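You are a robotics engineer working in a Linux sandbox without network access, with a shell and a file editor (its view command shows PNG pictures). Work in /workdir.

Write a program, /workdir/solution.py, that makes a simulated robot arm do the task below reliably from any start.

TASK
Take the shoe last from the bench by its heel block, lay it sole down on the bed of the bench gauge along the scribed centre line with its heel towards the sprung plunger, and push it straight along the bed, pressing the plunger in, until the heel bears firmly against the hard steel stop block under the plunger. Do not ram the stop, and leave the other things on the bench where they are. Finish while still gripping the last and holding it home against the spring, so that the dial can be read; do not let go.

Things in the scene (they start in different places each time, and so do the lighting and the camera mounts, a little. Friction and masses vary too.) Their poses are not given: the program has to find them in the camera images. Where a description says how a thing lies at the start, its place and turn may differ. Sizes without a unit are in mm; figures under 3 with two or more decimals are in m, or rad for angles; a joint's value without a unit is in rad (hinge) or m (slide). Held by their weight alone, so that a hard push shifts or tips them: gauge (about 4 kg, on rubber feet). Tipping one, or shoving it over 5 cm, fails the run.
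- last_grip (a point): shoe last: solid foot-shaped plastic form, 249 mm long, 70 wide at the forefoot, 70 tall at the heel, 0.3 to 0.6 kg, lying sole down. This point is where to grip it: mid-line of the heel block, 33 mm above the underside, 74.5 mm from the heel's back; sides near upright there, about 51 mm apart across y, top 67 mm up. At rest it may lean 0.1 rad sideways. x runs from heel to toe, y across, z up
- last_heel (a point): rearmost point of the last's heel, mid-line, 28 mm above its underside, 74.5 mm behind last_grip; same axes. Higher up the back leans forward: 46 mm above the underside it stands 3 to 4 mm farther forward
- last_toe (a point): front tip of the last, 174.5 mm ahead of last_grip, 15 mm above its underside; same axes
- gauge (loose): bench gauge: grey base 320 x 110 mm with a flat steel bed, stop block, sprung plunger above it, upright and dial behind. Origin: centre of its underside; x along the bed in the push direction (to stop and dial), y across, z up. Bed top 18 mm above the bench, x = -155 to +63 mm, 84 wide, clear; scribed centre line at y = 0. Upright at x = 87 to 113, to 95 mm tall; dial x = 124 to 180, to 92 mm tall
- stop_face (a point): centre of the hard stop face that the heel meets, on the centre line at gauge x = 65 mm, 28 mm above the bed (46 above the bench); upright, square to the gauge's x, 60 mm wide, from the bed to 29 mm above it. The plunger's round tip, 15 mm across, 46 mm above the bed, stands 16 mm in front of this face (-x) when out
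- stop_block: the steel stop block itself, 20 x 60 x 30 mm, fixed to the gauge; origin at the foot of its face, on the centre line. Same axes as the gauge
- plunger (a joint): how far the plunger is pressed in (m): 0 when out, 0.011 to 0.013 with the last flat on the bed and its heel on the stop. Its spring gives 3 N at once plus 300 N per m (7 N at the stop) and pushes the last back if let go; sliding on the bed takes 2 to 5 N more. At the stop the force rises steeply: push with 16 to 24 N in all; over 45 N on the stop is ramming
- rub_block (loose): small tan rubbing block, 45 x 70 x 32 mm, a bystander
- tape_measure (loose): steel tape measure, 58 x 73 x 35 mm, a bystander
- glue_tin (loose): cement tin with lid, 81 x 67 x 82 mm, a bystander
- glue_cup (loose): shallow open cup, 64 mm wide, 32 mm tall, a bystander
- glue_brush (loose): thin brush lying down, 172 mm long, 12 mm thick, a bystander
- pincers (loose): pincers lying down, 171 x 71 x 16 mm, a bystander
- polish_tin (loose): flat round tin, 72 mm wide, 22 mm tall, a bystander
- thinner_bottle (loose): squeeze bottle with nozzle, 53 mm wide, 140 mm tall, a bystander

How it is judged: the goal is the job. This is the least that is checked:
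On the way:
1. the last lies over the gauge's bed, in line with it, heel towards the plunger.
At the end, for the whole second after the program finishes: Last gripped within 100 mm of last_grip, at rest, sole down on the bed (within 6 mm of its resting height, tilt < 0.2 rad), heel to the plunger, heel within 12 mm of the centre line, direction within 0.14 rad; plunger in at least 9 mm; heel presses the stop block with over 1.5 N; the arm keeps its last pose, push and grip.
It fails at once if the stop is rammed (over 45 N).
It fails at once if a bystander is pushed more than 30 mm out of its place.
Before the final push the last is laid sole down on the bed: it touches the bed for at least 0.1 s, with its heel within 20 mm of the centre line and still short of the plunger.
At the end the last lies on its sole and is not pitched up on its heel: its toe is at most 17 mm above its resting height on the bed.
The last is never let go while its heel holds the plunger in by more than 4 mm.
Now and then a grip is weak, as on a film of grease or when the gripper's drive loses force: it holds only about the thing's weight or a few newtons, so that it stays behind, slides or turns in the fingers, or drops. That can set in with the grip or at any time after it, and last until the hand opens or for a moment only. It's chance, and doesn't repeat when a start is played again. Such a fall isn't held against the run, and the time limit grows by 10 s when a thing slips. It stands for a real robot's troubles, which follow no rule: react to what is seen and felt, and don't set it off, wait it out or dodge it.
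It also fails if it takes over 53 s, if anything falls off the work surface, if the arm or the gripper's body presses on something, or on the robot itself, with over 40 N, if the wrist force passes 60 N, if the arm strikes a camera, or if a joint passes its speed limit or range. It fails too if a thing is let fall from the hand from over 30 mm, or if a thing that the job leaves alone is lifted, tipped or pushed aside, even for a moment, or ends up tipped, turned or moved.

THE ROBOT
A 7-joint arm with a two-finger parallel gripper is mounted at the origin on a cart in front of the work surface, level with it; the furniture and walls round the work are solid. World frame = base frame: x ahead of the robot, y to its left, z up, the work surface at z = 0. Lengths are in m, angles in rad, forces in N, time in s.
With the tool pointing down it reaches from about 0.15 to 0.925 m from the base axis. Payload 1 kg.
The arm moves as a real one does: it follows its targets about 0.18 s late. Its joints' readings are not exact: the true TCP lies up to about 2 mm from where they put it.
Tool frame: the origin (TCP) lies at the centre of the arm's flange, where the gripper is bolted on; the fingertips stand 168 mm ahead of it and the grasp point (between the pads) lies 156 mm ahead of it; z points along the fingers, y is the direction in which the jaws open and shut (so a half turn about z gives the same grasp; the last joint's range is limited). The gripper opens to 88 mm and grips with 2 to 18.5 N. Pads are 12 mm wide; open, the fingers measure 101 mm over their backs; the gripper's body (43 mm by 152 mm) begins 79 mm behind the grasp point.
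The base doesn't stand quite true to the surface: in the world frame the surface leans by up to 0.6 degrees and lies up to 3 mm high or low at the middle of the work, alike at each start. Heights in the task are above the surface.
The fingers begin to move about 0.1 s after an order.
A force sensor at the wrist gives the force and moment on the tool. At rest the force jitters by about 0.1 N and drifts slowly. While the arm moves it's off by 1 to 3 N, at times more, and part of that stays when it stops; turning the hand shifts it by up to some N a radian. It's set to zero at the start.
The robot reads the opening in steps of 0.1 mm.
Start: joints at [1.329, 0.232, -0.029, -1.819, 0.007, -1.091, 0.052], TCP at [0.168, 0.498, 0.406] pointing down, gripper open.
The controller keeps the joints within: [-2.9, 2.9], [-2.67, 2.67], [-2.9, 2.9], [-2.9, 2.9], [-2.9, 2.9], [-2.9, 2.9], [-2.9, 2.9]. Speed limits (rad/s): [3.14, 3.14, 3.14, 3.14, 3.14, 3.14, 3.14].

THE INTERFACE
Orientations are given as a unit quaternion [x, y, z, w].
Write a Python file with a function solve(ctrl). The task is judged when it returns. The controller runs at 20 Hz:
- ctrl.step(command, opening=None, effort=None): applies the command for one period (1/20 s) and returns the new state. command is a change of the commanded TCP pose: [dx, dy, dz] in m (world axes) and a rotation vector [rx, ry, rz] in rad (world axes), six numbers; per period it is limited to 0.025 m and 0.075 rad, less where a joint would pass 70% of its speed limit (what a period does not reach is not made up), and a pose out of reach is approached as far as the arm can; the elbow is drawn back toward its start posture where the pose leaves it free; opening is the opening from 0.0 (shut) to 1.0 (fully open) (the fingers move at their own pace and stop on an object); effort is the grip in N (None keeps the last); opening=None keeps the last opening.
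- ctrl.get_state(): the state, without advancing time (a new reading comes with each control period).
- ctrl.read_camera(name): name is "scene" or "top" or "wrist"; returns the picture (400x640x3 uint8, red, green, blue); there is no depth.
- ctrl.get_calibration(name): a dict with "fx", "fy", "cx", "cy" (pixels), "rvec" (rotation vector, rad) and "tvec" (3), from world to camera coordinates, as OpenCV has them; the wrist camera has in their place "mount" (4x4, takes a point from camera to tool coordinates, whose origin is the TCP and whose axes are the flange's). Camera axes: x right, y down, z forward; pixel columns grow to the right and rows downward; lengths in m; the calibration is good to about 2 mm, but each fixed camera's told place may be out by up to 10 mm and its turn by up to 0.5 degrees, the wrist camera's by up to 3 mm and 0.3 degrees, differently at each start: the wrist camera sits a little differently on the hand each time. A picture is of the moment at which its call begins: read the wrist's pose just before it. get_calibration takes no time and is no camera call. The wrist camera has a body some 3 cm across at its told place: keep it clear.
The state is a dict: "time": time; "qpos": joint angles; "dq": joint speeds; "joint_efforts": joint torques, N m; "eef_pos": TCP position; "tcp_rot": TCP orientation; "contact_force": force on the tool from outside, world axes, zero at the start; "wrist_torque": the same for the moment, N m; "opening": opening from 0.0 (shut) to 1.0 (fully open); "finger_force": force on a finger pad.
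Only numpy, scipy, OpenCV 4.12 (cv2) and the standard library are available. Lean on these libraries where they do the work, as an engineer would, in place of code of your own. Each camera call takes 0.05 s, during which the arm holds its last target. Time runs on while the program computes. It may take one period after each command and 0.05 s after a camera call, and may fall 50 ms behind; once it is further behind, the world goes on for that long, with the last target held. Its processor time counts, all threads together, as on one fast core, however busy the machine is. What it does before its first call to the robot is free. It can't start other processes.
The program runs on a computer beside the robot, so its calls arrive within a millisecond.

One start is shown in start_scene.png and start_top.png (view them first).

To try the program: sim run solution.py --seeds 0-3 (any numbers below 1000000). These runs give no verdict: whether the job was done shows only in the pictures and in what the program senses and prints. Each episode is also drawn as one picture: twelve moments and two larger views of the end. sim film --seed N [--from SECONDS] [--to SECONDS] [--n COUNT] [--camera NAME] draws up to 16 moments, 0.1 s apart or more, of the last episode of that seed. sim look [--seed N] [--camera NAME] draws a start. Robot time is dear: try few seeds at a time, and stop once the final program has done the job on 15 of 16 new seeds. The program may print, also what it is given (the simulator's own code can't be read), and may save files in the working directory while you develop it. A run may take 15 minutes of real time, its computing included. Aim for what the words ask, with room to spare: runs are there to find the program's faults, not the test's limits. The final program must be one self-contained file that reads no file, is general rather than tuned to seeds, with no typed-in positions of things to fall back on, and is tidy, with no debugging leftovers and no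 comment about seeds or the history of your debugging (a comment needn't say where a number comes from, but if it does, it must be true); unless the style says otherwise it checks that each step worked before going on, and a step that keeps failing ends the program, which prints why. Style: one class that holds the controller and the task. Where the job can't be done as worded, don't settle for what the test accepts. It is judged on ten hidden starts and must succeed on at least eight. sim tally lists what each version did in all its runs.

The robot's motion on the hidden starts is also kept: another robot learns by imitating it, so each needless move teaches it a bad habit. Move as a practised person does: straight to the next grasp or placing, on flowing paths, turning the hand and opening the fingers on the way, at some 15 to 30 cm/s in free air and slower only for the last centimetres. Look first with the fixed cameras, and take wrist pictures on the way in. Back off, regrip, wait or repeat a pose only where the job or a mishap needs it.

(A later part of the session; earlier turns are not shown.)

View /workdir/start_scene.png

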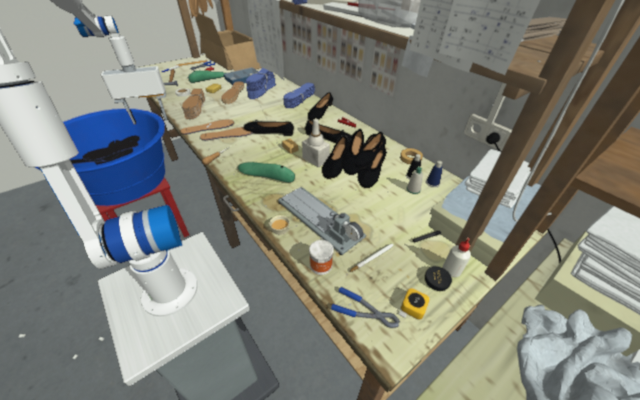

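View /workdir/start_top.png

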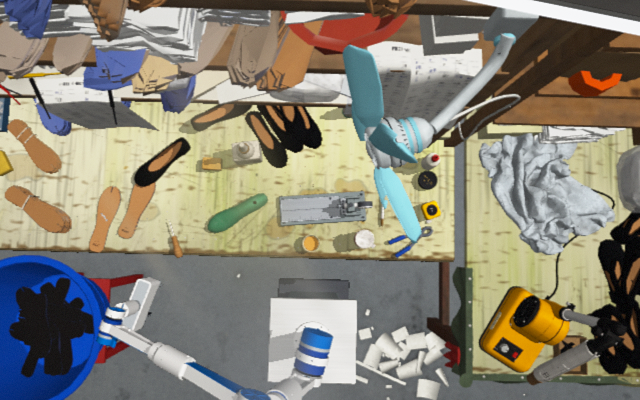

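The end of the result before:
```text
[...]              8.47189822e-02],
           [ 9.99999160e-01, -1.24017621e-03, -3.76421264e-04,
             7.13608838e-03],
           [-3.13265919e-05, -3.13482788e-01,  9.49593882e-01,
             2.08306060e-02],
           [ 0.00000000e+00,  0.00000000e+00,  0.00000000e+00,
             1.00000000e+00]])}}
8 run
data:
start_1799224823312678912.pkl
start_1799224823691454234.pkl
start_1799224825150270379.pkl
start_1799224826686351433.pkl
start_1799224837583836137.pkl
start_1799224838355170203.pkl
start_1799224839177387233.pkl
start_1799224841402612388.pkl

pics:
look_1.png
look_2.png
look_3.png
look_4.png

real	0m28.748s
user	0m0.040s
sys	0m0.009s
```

```bash
cd /workdir; cat > dev/ortho.py <<'E'
import numpy as np,cv2,pickle,glob
def ortho(img,c,z=0.02,res=0.002,x0=0.25,x1=0.8,y0=-0.45,y1=0.5):
    xs=np.arange(x1,x0,-res); ys=np.arange(y1,y0,-res)
    X,Y=np.meshgrid(xs,ys,indexing='ij')
    P=np.stack([X,Y,0*X+z],-1)@cv2.Rodrigues(c['rvec'])[0].T+c['tvec']
    return cv2.remap(img,(c['fx']*P[...,0]/P[...,2]+c['cx']).astype('f4'),(c['fy']*P[...,1]/P[...,2]+c['cy']).astype('f4'),cv2.INTER_CUBIC)
if __name__=='__main__':
    D=[pickle.load(open(f,'rb')) for f in sorted(glob.glob('data/start_*'))]
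    t=[np.hstack([ortho(d[n],d[n+'_cal']) for n in('top','scene')]) for d in D]
    cv2.imwrite('o.png',np.hstack([np.vstack(t[:4]),np.vstack(t[4:8])])[...,::-1])
    for n in('top','scene'):
        c=D[0][n+'_cal'];R=cv2.Rodrigues(c['rvec'])[0];print(-R.T@c['tvec'])
    cv2.imwrite('w.png',np.vstack([np.hstack([d['wrist'] for d in D[i:i+2]]) for i in (0,2,4,6)])[...,::-1])
E
python3 dev/ortho.py
```

View /workdir/o.png

```text
[0.36366579 0.00696547 1.67421035]
[ 0.06399202 -0.616826    0.71180152]
```

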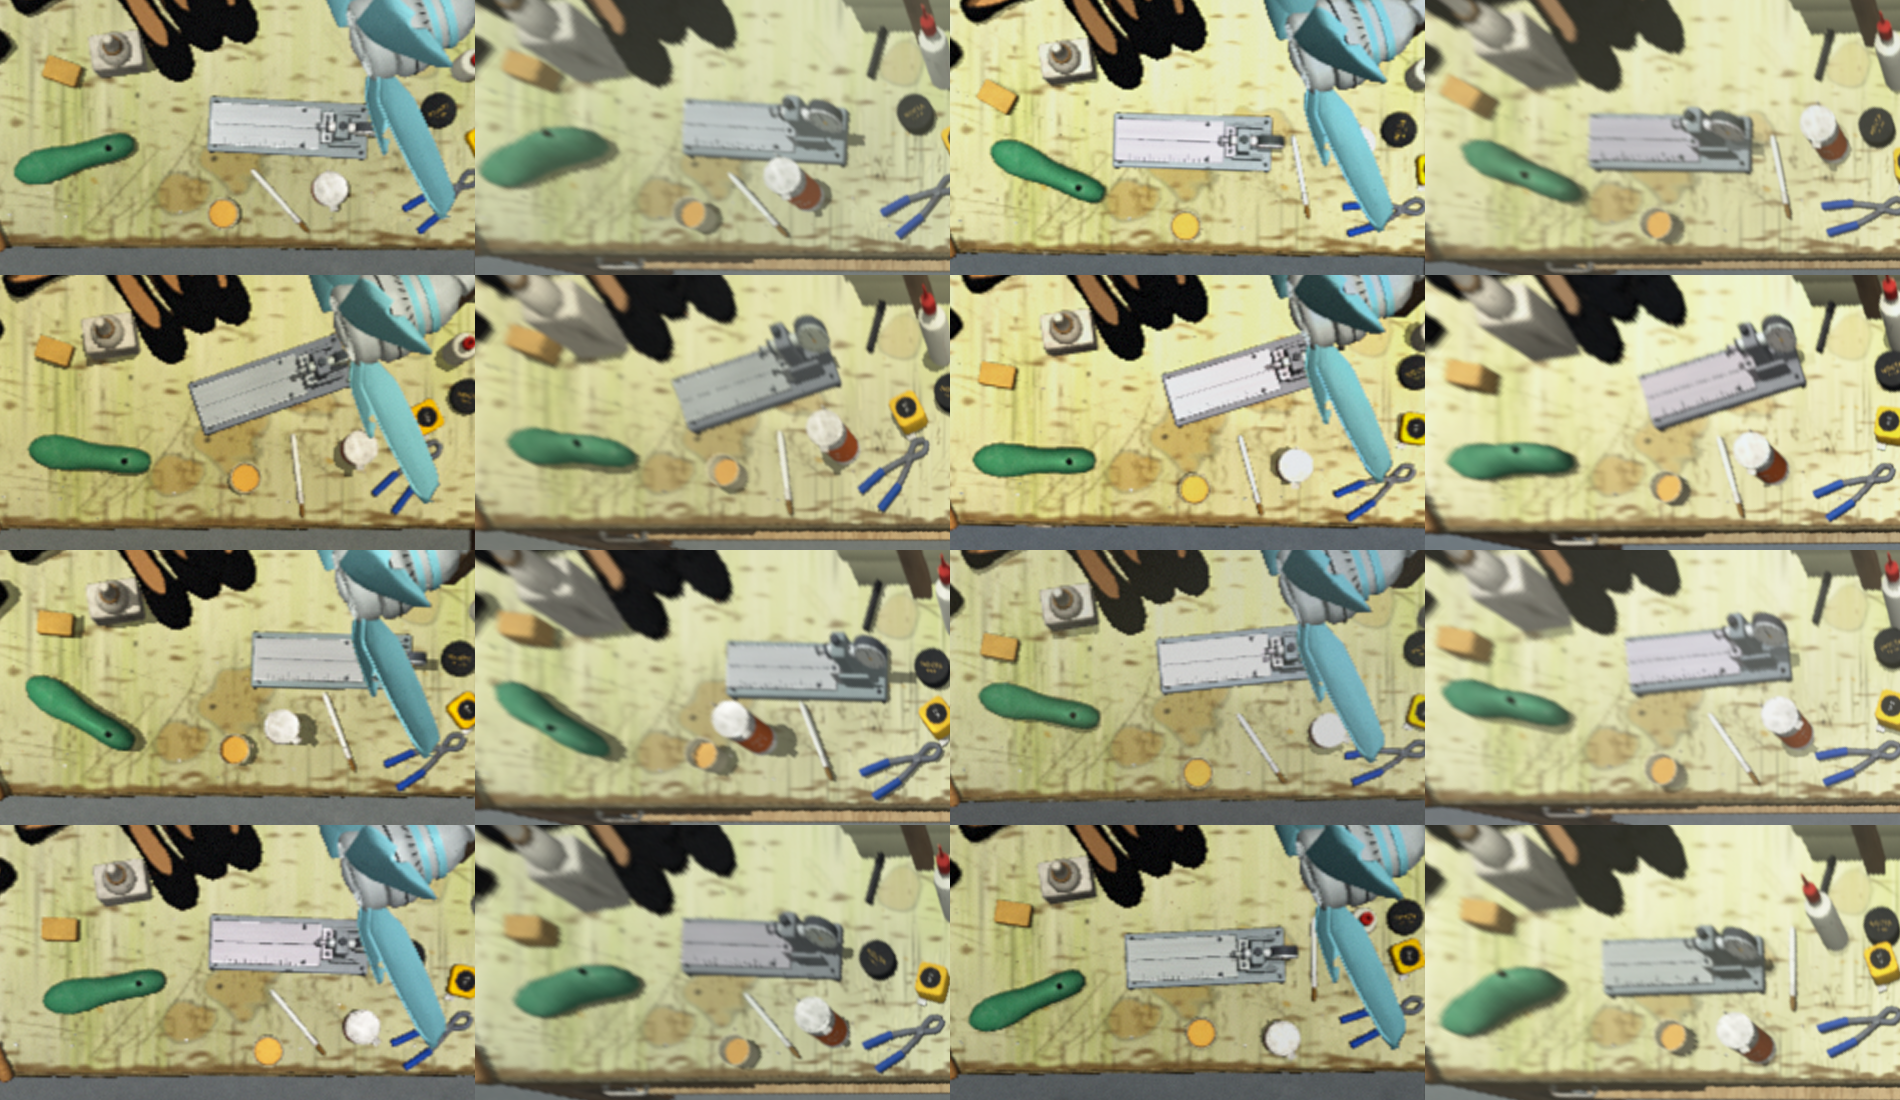

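```bash
cd /workdir; cat > dev/survey.py <<'E'
import numpy as np, pickle, time, cv2
from scipy.spatial.transform import Rotation as Ro
def down(yaw): return Ro.from_euler('z',yaw)*Ro.from_euler('x',np.pi)
def solve(ctrl):
    s=ctrl.get_state(); cur=[s['eef_pos'].copy(),Ro.from_quat(s['tcp_rot'])]
    shots=[];log=[]
    top=ctrl.read_camera('top');c=ctrl.get_calibration('top')
    d={'top':top,'top_cal':c,'scene':ctrl.read_camera('scene'),'scene_cal':ctrl.get_calibration('scene'),'wrist_cal':ctrl.get_calibration('wrist')}
    f=top.astype(int); m=((f[...,1]-f[...,0]>25)&(f[...,1]-f[...,2]>12)).astype('u1')
    n,l,st,_=cv2.connectedComponentsWithStats(m);k=1+np.argmax(st[1:,4]);v,u=np.nonzero(l==k)
    R=cv2.Rodrigues(c['rvec'])[0];o=-R.T@c['tvec'];r=np.c_[(u-c['cx'])/c['fx'],(v-c['cy'])/c['fy'],u*0+1]@R
    P=o+r*((0.03-o[2])/r[:,2:]);cen=P.mean(0);ax=np.linalg.svd(P-cen,full_matrices=False)[2][0];ax*=np.sign(ax[1]);yaw=np.arctan2(ax[1],ax[0]);print(cen,yaw)
    def shot(tag):
        s=ctrl.get_state();shots.append((tag,s,ctrl.read_camera('wrist')))
    def go(p,r,moving=False):
        p0,r0=cur;rv=(r*r0.inv()).as_rotvec();n=int(max(np.linalg.norm(p-p0)/0.012,np.linalg.norm(rv)/0.04,5))
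        pr=0
        for i in range(1,n+1):
            t=(1-np.cos(np.pi*i/n))/2; log.append((p0+(p-p0)*t,ctrl.step(np.r_[(p-p0),rv]*(t-pr))));pr=t
            if moving and i%6==0: shot('mov')
        for i in range(9): log.append((p,ctrl.step(np.zeros(6))))
        cur[:]=[p,r]; s=ctrl.get_state(); print(np.round(s['eef_pos']-p,4),np.round(s['qpos'],2),np.round(s['contact_force'],1))
    M=d['wrist_cal']['mount']
    def view(target,yaw,tx,ty,dist,tag,moving=False):
        r=Ro.from_euler('z',yaw)*Ro.from_euler('xy',[tx,ty])*Ro.from_euler('x',np.pi)
        z=r.apply(M[:3,2]);p=target-dist*z-r.apply(M[:3,3]);go(p,r,moving);shot(tag)
    view(cen,yaw,0,0,0.33,'last',True)
    view(cen,yaw,0,-0.32,0.27,'last')
    view(cen,yaw+1.0,0,-0.32,0.27,'last')
    view(cen,yaw+1.57,0,0.55,0.32,'last')
    view(cen,yaw+1.57,0,0.2,0.28,'last')
    view(cen,yaw+0.7,0,0.45,0.32,'last')
    view(cen,yaw,0,0.45,0.32,'last')
    view(cen,yaw,-0.5,0,0.32,'last')
    view(cen,yaw,0.7,-0.2,0.32,'last')
    view(cen,yaw,0,-0.8,0.32,'last')
    g=np.array([0.545,-0.08,0.02])
    view(g,1.57,0,0,0.36,'gauge',True)
    view(g,1.57,0,-0.32,0.33,'gauge')
    view(g+[0,0.08,0],1.57,0,0,0.27,'gauge')
    view(g,2.9,0,-0.1,0.33,'gauge')
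    d['shots']=shots;d['log']=log
    pickle.dump(d,open('/workdir/data/survey.pkl','wb'))
E
sim run dev/survey.py --seeds 0; cat > dev/mont.py <<'E'
import pickle,sys,cv2,numpy as np
def mont(ims,cols,fn,s=1):
    ims=[cv2.resize(i,None,fx=s,fy=s,interpolation=cv2.INTER_AREA) for i in ims]
    while len(ims)%cols: ims.append(ims[0]*0)
    cv2.imwrite(fn,np.vstack([np.hstack(ims[i:i+cols]) for i in range(0,len(ims),cols)])[...,::-1])
if __name__=='__main__':
    d=pickle.load(open(sys.argv[1],'rb'));mont([s[2] for s in d['shots'] if s[0]!='mov'],3,'o.png')
E
python3 dev/mont.py data/survey.pkl
```

View /workdir/o.png

```text
seed 0: ran (22.95 s)
  peaks (forces smoothed over 0.04 s; joint_speed as a share of its limit): {'wrist_N': 0.66, 'joint_speed': 0.62}
  printed:
    [0.48221462 0.35782436 0.03      ] 1.838399655351379
    [-0.0004  0.0004  0.0006] [ 0.75  0.4  -0.04 -1.68  0.02 -1.06 -1.13] [-2.1 -0.  -0.2]
    [0.0002 0.0011 0.001 ] [ 0.43  0.41  0.07 -1.84  0.38 -0.85 -1.59] [-1.7  0.1  1. ]
    [-0.      0.0003  0.0004] [ 0.36  0.57  0.25 -1.58  0.12 -1.21 -2.31] [-4.2 -3.   0.9]
    [0.0005 0.0004 0.0008] [ 1.13  0.18 -0.25 -2.31 -0.94 -0.34 -1.66] [-3.3 -4.6 -1.8]
    [-0.017  -0.0044 -0.0012] [ 0.74  0.3   0.03 -2.01 -0.23 -0.63 -2.47] [-3.6 -4.5 -1.1]
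    [-0.0158 -0.0048 -0.001 ] [ 1.29  0.44 -0.28 -1.88 -0.48 -0.94 -1.2 ] [-3.4 -2.3 -1.7]
    [-0.0164 -0.0042 -0.0022] [ 1.15  0.66 -0.26 -1.5  -0.24 -1.33 -0.82] [-1.9 -0.7 -1.7]
    [-0.0157 -0.0035 -0.0011] [ 1.41  0.25 -0.49 -2.19 -0.57 -0.43 -0.38] [-1.4 -0.2 -0.5]
    [-0.0167 -0.0041 -0.0005] [ 0.42  0.9   0.18 -1.04  0.16 -1.85 -1.35] [-2.4 -0.2  1. ]
    [-0.0157 -0.0037 -0.0012] [-0.03  0.45  0.23 -1.91  0.77 -1.04 -2.15] [-2.  -1.1  2.2]
    [-0.0163 -0.0044 -0.0014] [ 0.06  0.27 -0.11 -1.84 -0.02 -1.04 -1.61] [-1.4  0.  -0.2]
    [-0.0159 -0.0034 -0.0002] [-0.29  0.36 -0.04 -1.79  0.3  -1.1  -2.05] [-1.5 -0.1  0.8]
    [-0.0158 -0.0049 -0.0008] [ 0.11  0.36 -0.06 -1.94 -0.04 -0.85 -1.49] [-1.4  0.1 -0.3]
    [-0.0159 -0.0043 -0.0016] [-0.43  0.3   0.39 -1.87 -0.12 -1.05 -2.89] [-4.  -2.8 -0. ]
seed 0 drawn, picture: /workdir/pics/film_9_0.png
1 run
```

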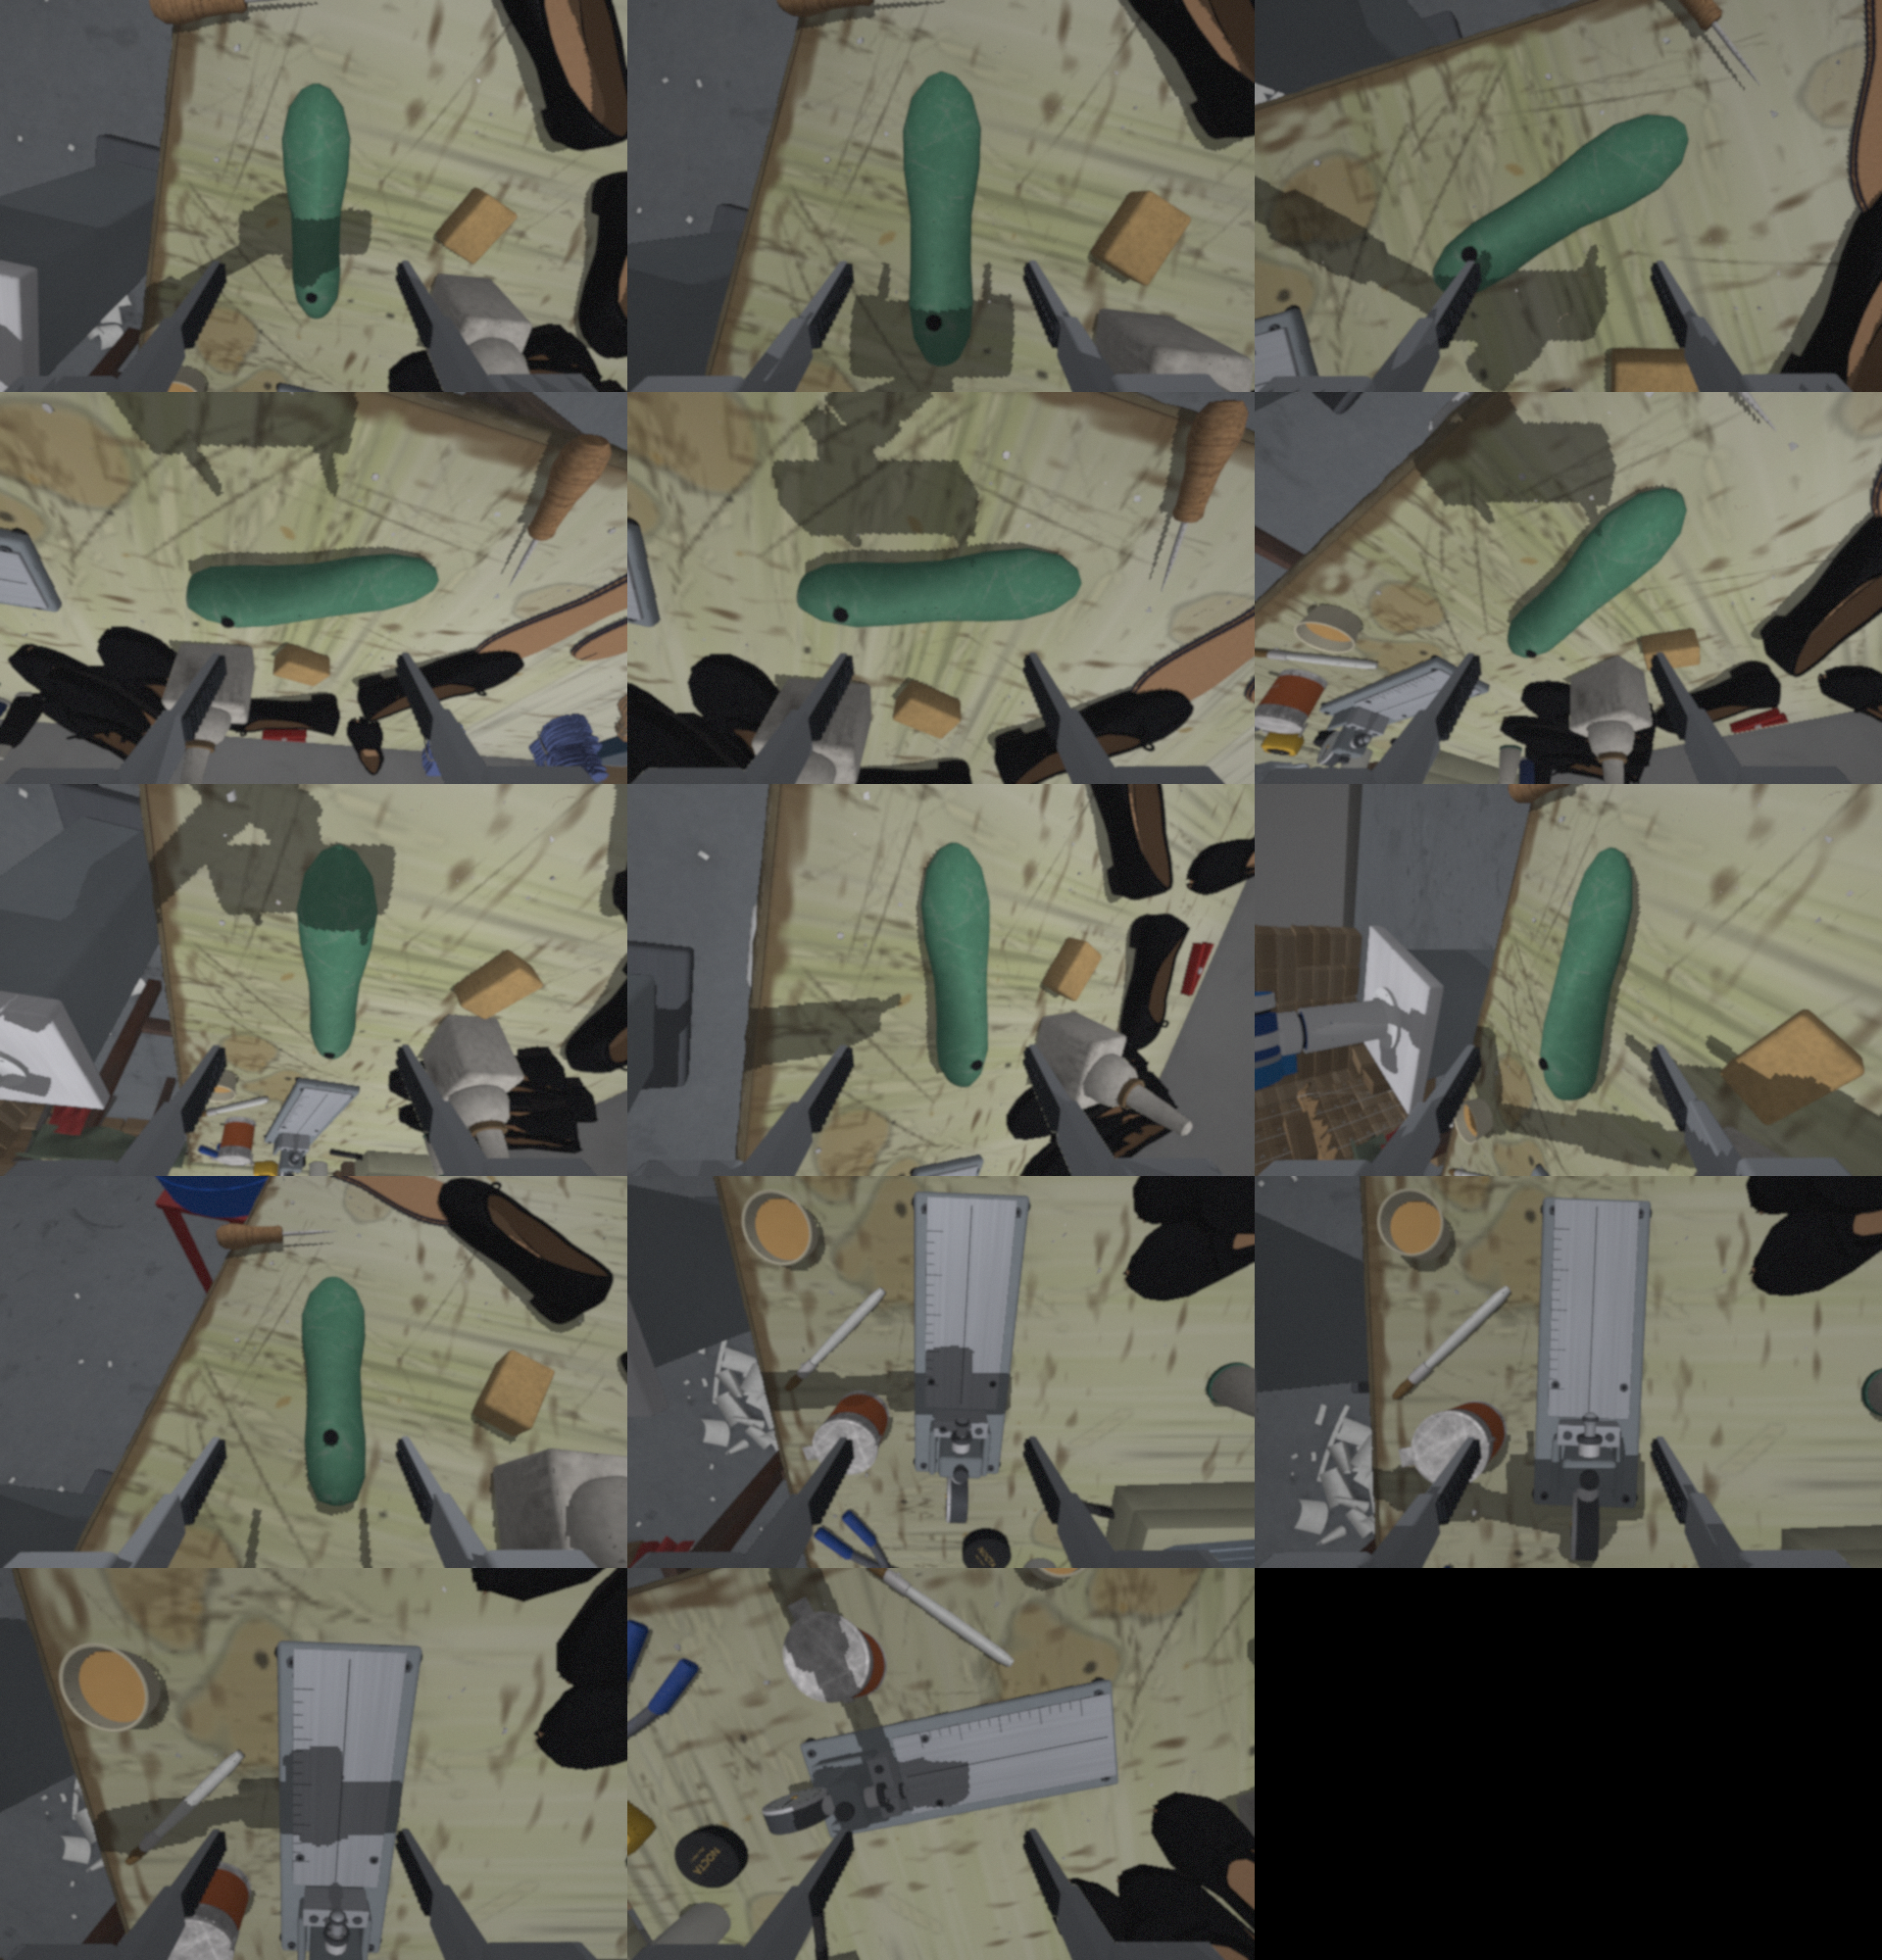

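```bash
cd /workdir; cat > dev/fitshape.py <<'E'
import numpy as np,cv2,pickle,sys
from scipy.spatial.transform import Rotation as Ro
from scipy.optimize import least_squares
from scipy.ndimage import map_coordinates
from mont import mont
d=pickle.load(open('data/survey.pkl','rb'));wc=d['wrist_cal']
S=[s for s in d['shots'] if s[0]=='last']
def sdf(img):
    f=cv2.GaussianBlur(cv2.resize(img,None,fx=3,fy=3,interpolation=cv2.INTER_CUBIC).astype('f4'),(0,0),1.5)
    g=(f[...,1]-f[...,0])/(f.sum(2)+20)
    m=((g>0.075)&(f[...,1]>f[...,2])).astype('u1')
    c=max(cv2.findContours(m,cv2.RETR_EXTERNAL,cv2.CHAIN_APPROX_NONE)[0],key=cv2.contourArea)
    m=cv2.drawContours(m*0,[c],0,1,-1)
    return (cv2.distanceTransform(1-m,cv2.DIST_L2,0)-cv2.distanceTransform(m,cv2.DIST_L2,0)+(m-.5))/3
F=[sdf(s[2]) for s in S]
X=np.array([0,2,8,20,40,74.5,105,135,165,190,215,235,245,249.])
W=np.array([1,8,16,22,25,25.5,26,30,35,34,28,18,9,1.])
ZB=np.array([26,14,4,0,0,0,0,0,0,0,3,7,11,14.])
ZT=np.array([30,42,58,68,70,67,60,50,42,36,30,24,19,16.])
n=len(X);A=np.linspace(0,2*np.pi,32,endpoint=False)
def mesh(p):
    w,zb,zt,yc=p[:4*n].reshape(4,n);e,tap=p[4*n:4*n+2]
    c=np.sign(np.cos(A))*abs(np.cos(A))**e;s=np.sign(np.sin(A))*abs(np.sin(A))**e
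    V=np.stack([X[:,None]+0*A-74.5,yc[:,None]+w[:,None]*c*(1-tap*s),(zb+zt)[:,None]/2+(zt-zb)[:,None]/2*s-33],-1)/1e3
    t=np.linspace(0,n-1,3*(n-1)+1);i=np.minimum(t.astype(int),n-2);f=(t-i)[:,None,None]
    return V[i]*(1-f)+V[i+1]*f
def T(p,r):
    M=np.eye(4);M[:3,:3]=r.as_matrix();M[:3,3]=p;return M
def cams(p):
    L=T(p[-12:-9],Ro.from_euler('xyz',p[-9:-6]));M=wc['mount']@T(p[-6:-3],Ro.from_rotvec(p[-3:]))
    return [np.linalg.inv(T(s[1]['eef_pos'],Ro.from_quat(s[1]['tcp_rot']))@M)@L for s in S]
def rim(V,C):
    eye=np.linalg.inv(C)[:3,3]
    N=np.cross(np.roll(V,-1,1)-np.roll(V,1,1),np.gradient(V,axis=0));N/=np.linalg.norm(N,axis=2,keepdims=True)
    f=(N*(V-eye)).sum(2);idx=np.arange(f.size).reshape(f.shape);f=f.ravel()
    a=np.r_[idx.ravel(),idx[:-1].ravel()];b=np.r_[np.roll(idx,-1,1).ravel(),idx[1:].ravel()]
    k=f[a]*f[b]<0;a,b=a[k],b[k];return a,b,(f[a]/(f[a]-f[b]))[:,None]
def proj(P,C):
    Q=P@C[:3,:3].T+C[:3,3];return Q[:,:2]/Q[:,2:]*wc['fx']+[wc['cx'],wc['cy']]
def res(p,rims,raw=False):
    V=mesh(p).reshape(-1,3);out=[];U=[]
    for C,f,(a,b,t) in zip(cams(p),F,rims):
        u=proj(V[a]*(1-t)+V[b]*t,C);U.append(u);out.append(map_coordinates(f,(u[:,::-1]*3+1).T,order=1,mode='nearest'))
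    if raw:return out,U
    w,zb,zt,yc=p[:4*n].reshape(4,n)
    pr=[(w-W)*.1,(zb-ZB)*np.where(ZB==0,2,.3),(zt-ZT)*.1,yc*.3,[yc[0]*10,yc[-1]*10,yc[5]*10,(zt[5]-67)*3,(w[5]-25.5),(zb[0]+zt[0]-56)*2,(zb[-1]+zt[-1]-30)*2,(w[0]-1)*5,(w[-1]-1)*5],p[-6:-3]/.002,p[-3:]/.004,[(p[-10]-.033)/.002,p[-8]/.01]]
    return np.concatenate(out+pr)
p=np.r_[W,ZB,ZT,0*W,.8,.1,0.497,0.31,0.033,0,0,1.84,np.zeros(6)]
for it in range(8):
    V=mesh(p);rims=[rim(V,C) for C in cams(p)]
    free=np.arange(len(p)) if it>1 else np.arange(len(p)-12,len(p)-6)
    def g(x):
        q=p.copy();q[free]=x;return res(q,rims)
    r=least_squares(g,p[free],loss='soft_l1',x_scale='jac',max_nfev=15);p[free]=r.x;print(r.cost)
np.set_printoptions(precision=1,suppress=True,linewidth=150);print(np.c_[X,p[:4*n].reshape(4,n).T]);np.set_printoptions(precision=4);print(p[4*n:])
o,U=res(p,rims,True);print([round(float(np.median(abs(x))),2) for x in o])
ims=[]
for s,u in zip(S,U):
    im=cv2.resize(s[2],None,fx=2,fy=2)
    for q in u:cv2.circle(im,tuple((q*2+.5).round().astype(int)),1,(255,0,0),-1)
    ims.append(im[60:760,340:940])
mont(ims,4,'o.png',.8);np.save('data/shape.npy',p)
g=[s for s in d['shots'] if s[0]=='gauge'];ims=[]
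for s in g:
    C=np.linalg.inv(T(s[1]['eef_pos'],Ro.from_quat(s[1]['tcp_rot']))@wc['mount']@T(p[-6:-3],Ro.from_rotvec(p[-3:])))
    xs,ys=np.meshgrid(np.arange(.65,.45,-.0004),np.arange(.12,-.3,-.0004),indexing='ij')
    u=proj(np.c_[xs.ravel(),ys.ravel(),xs.ravel()*0+.018],C).reshape(*xs.shape,2).astype('f4');ims.append(cv2.convertScaleAbs(cv2.remap(s[2],u[...,0],u[...,1],cv2.INTER_CUBIC),alpha=1.5))
mont(ims,2,'w.png')
E
PYTHONPATH=dev python3 dev/fitshape.py
```

View /workdir/o.png

View /workdir/w.png

```text
Traceback (most recent call last):
  File "/workdir/dev/fitshape.py", line 1, in <module>
    import numpy as np,cv2,pickle,sys
ModuleNotFoundError: No module named 'cv2'
```

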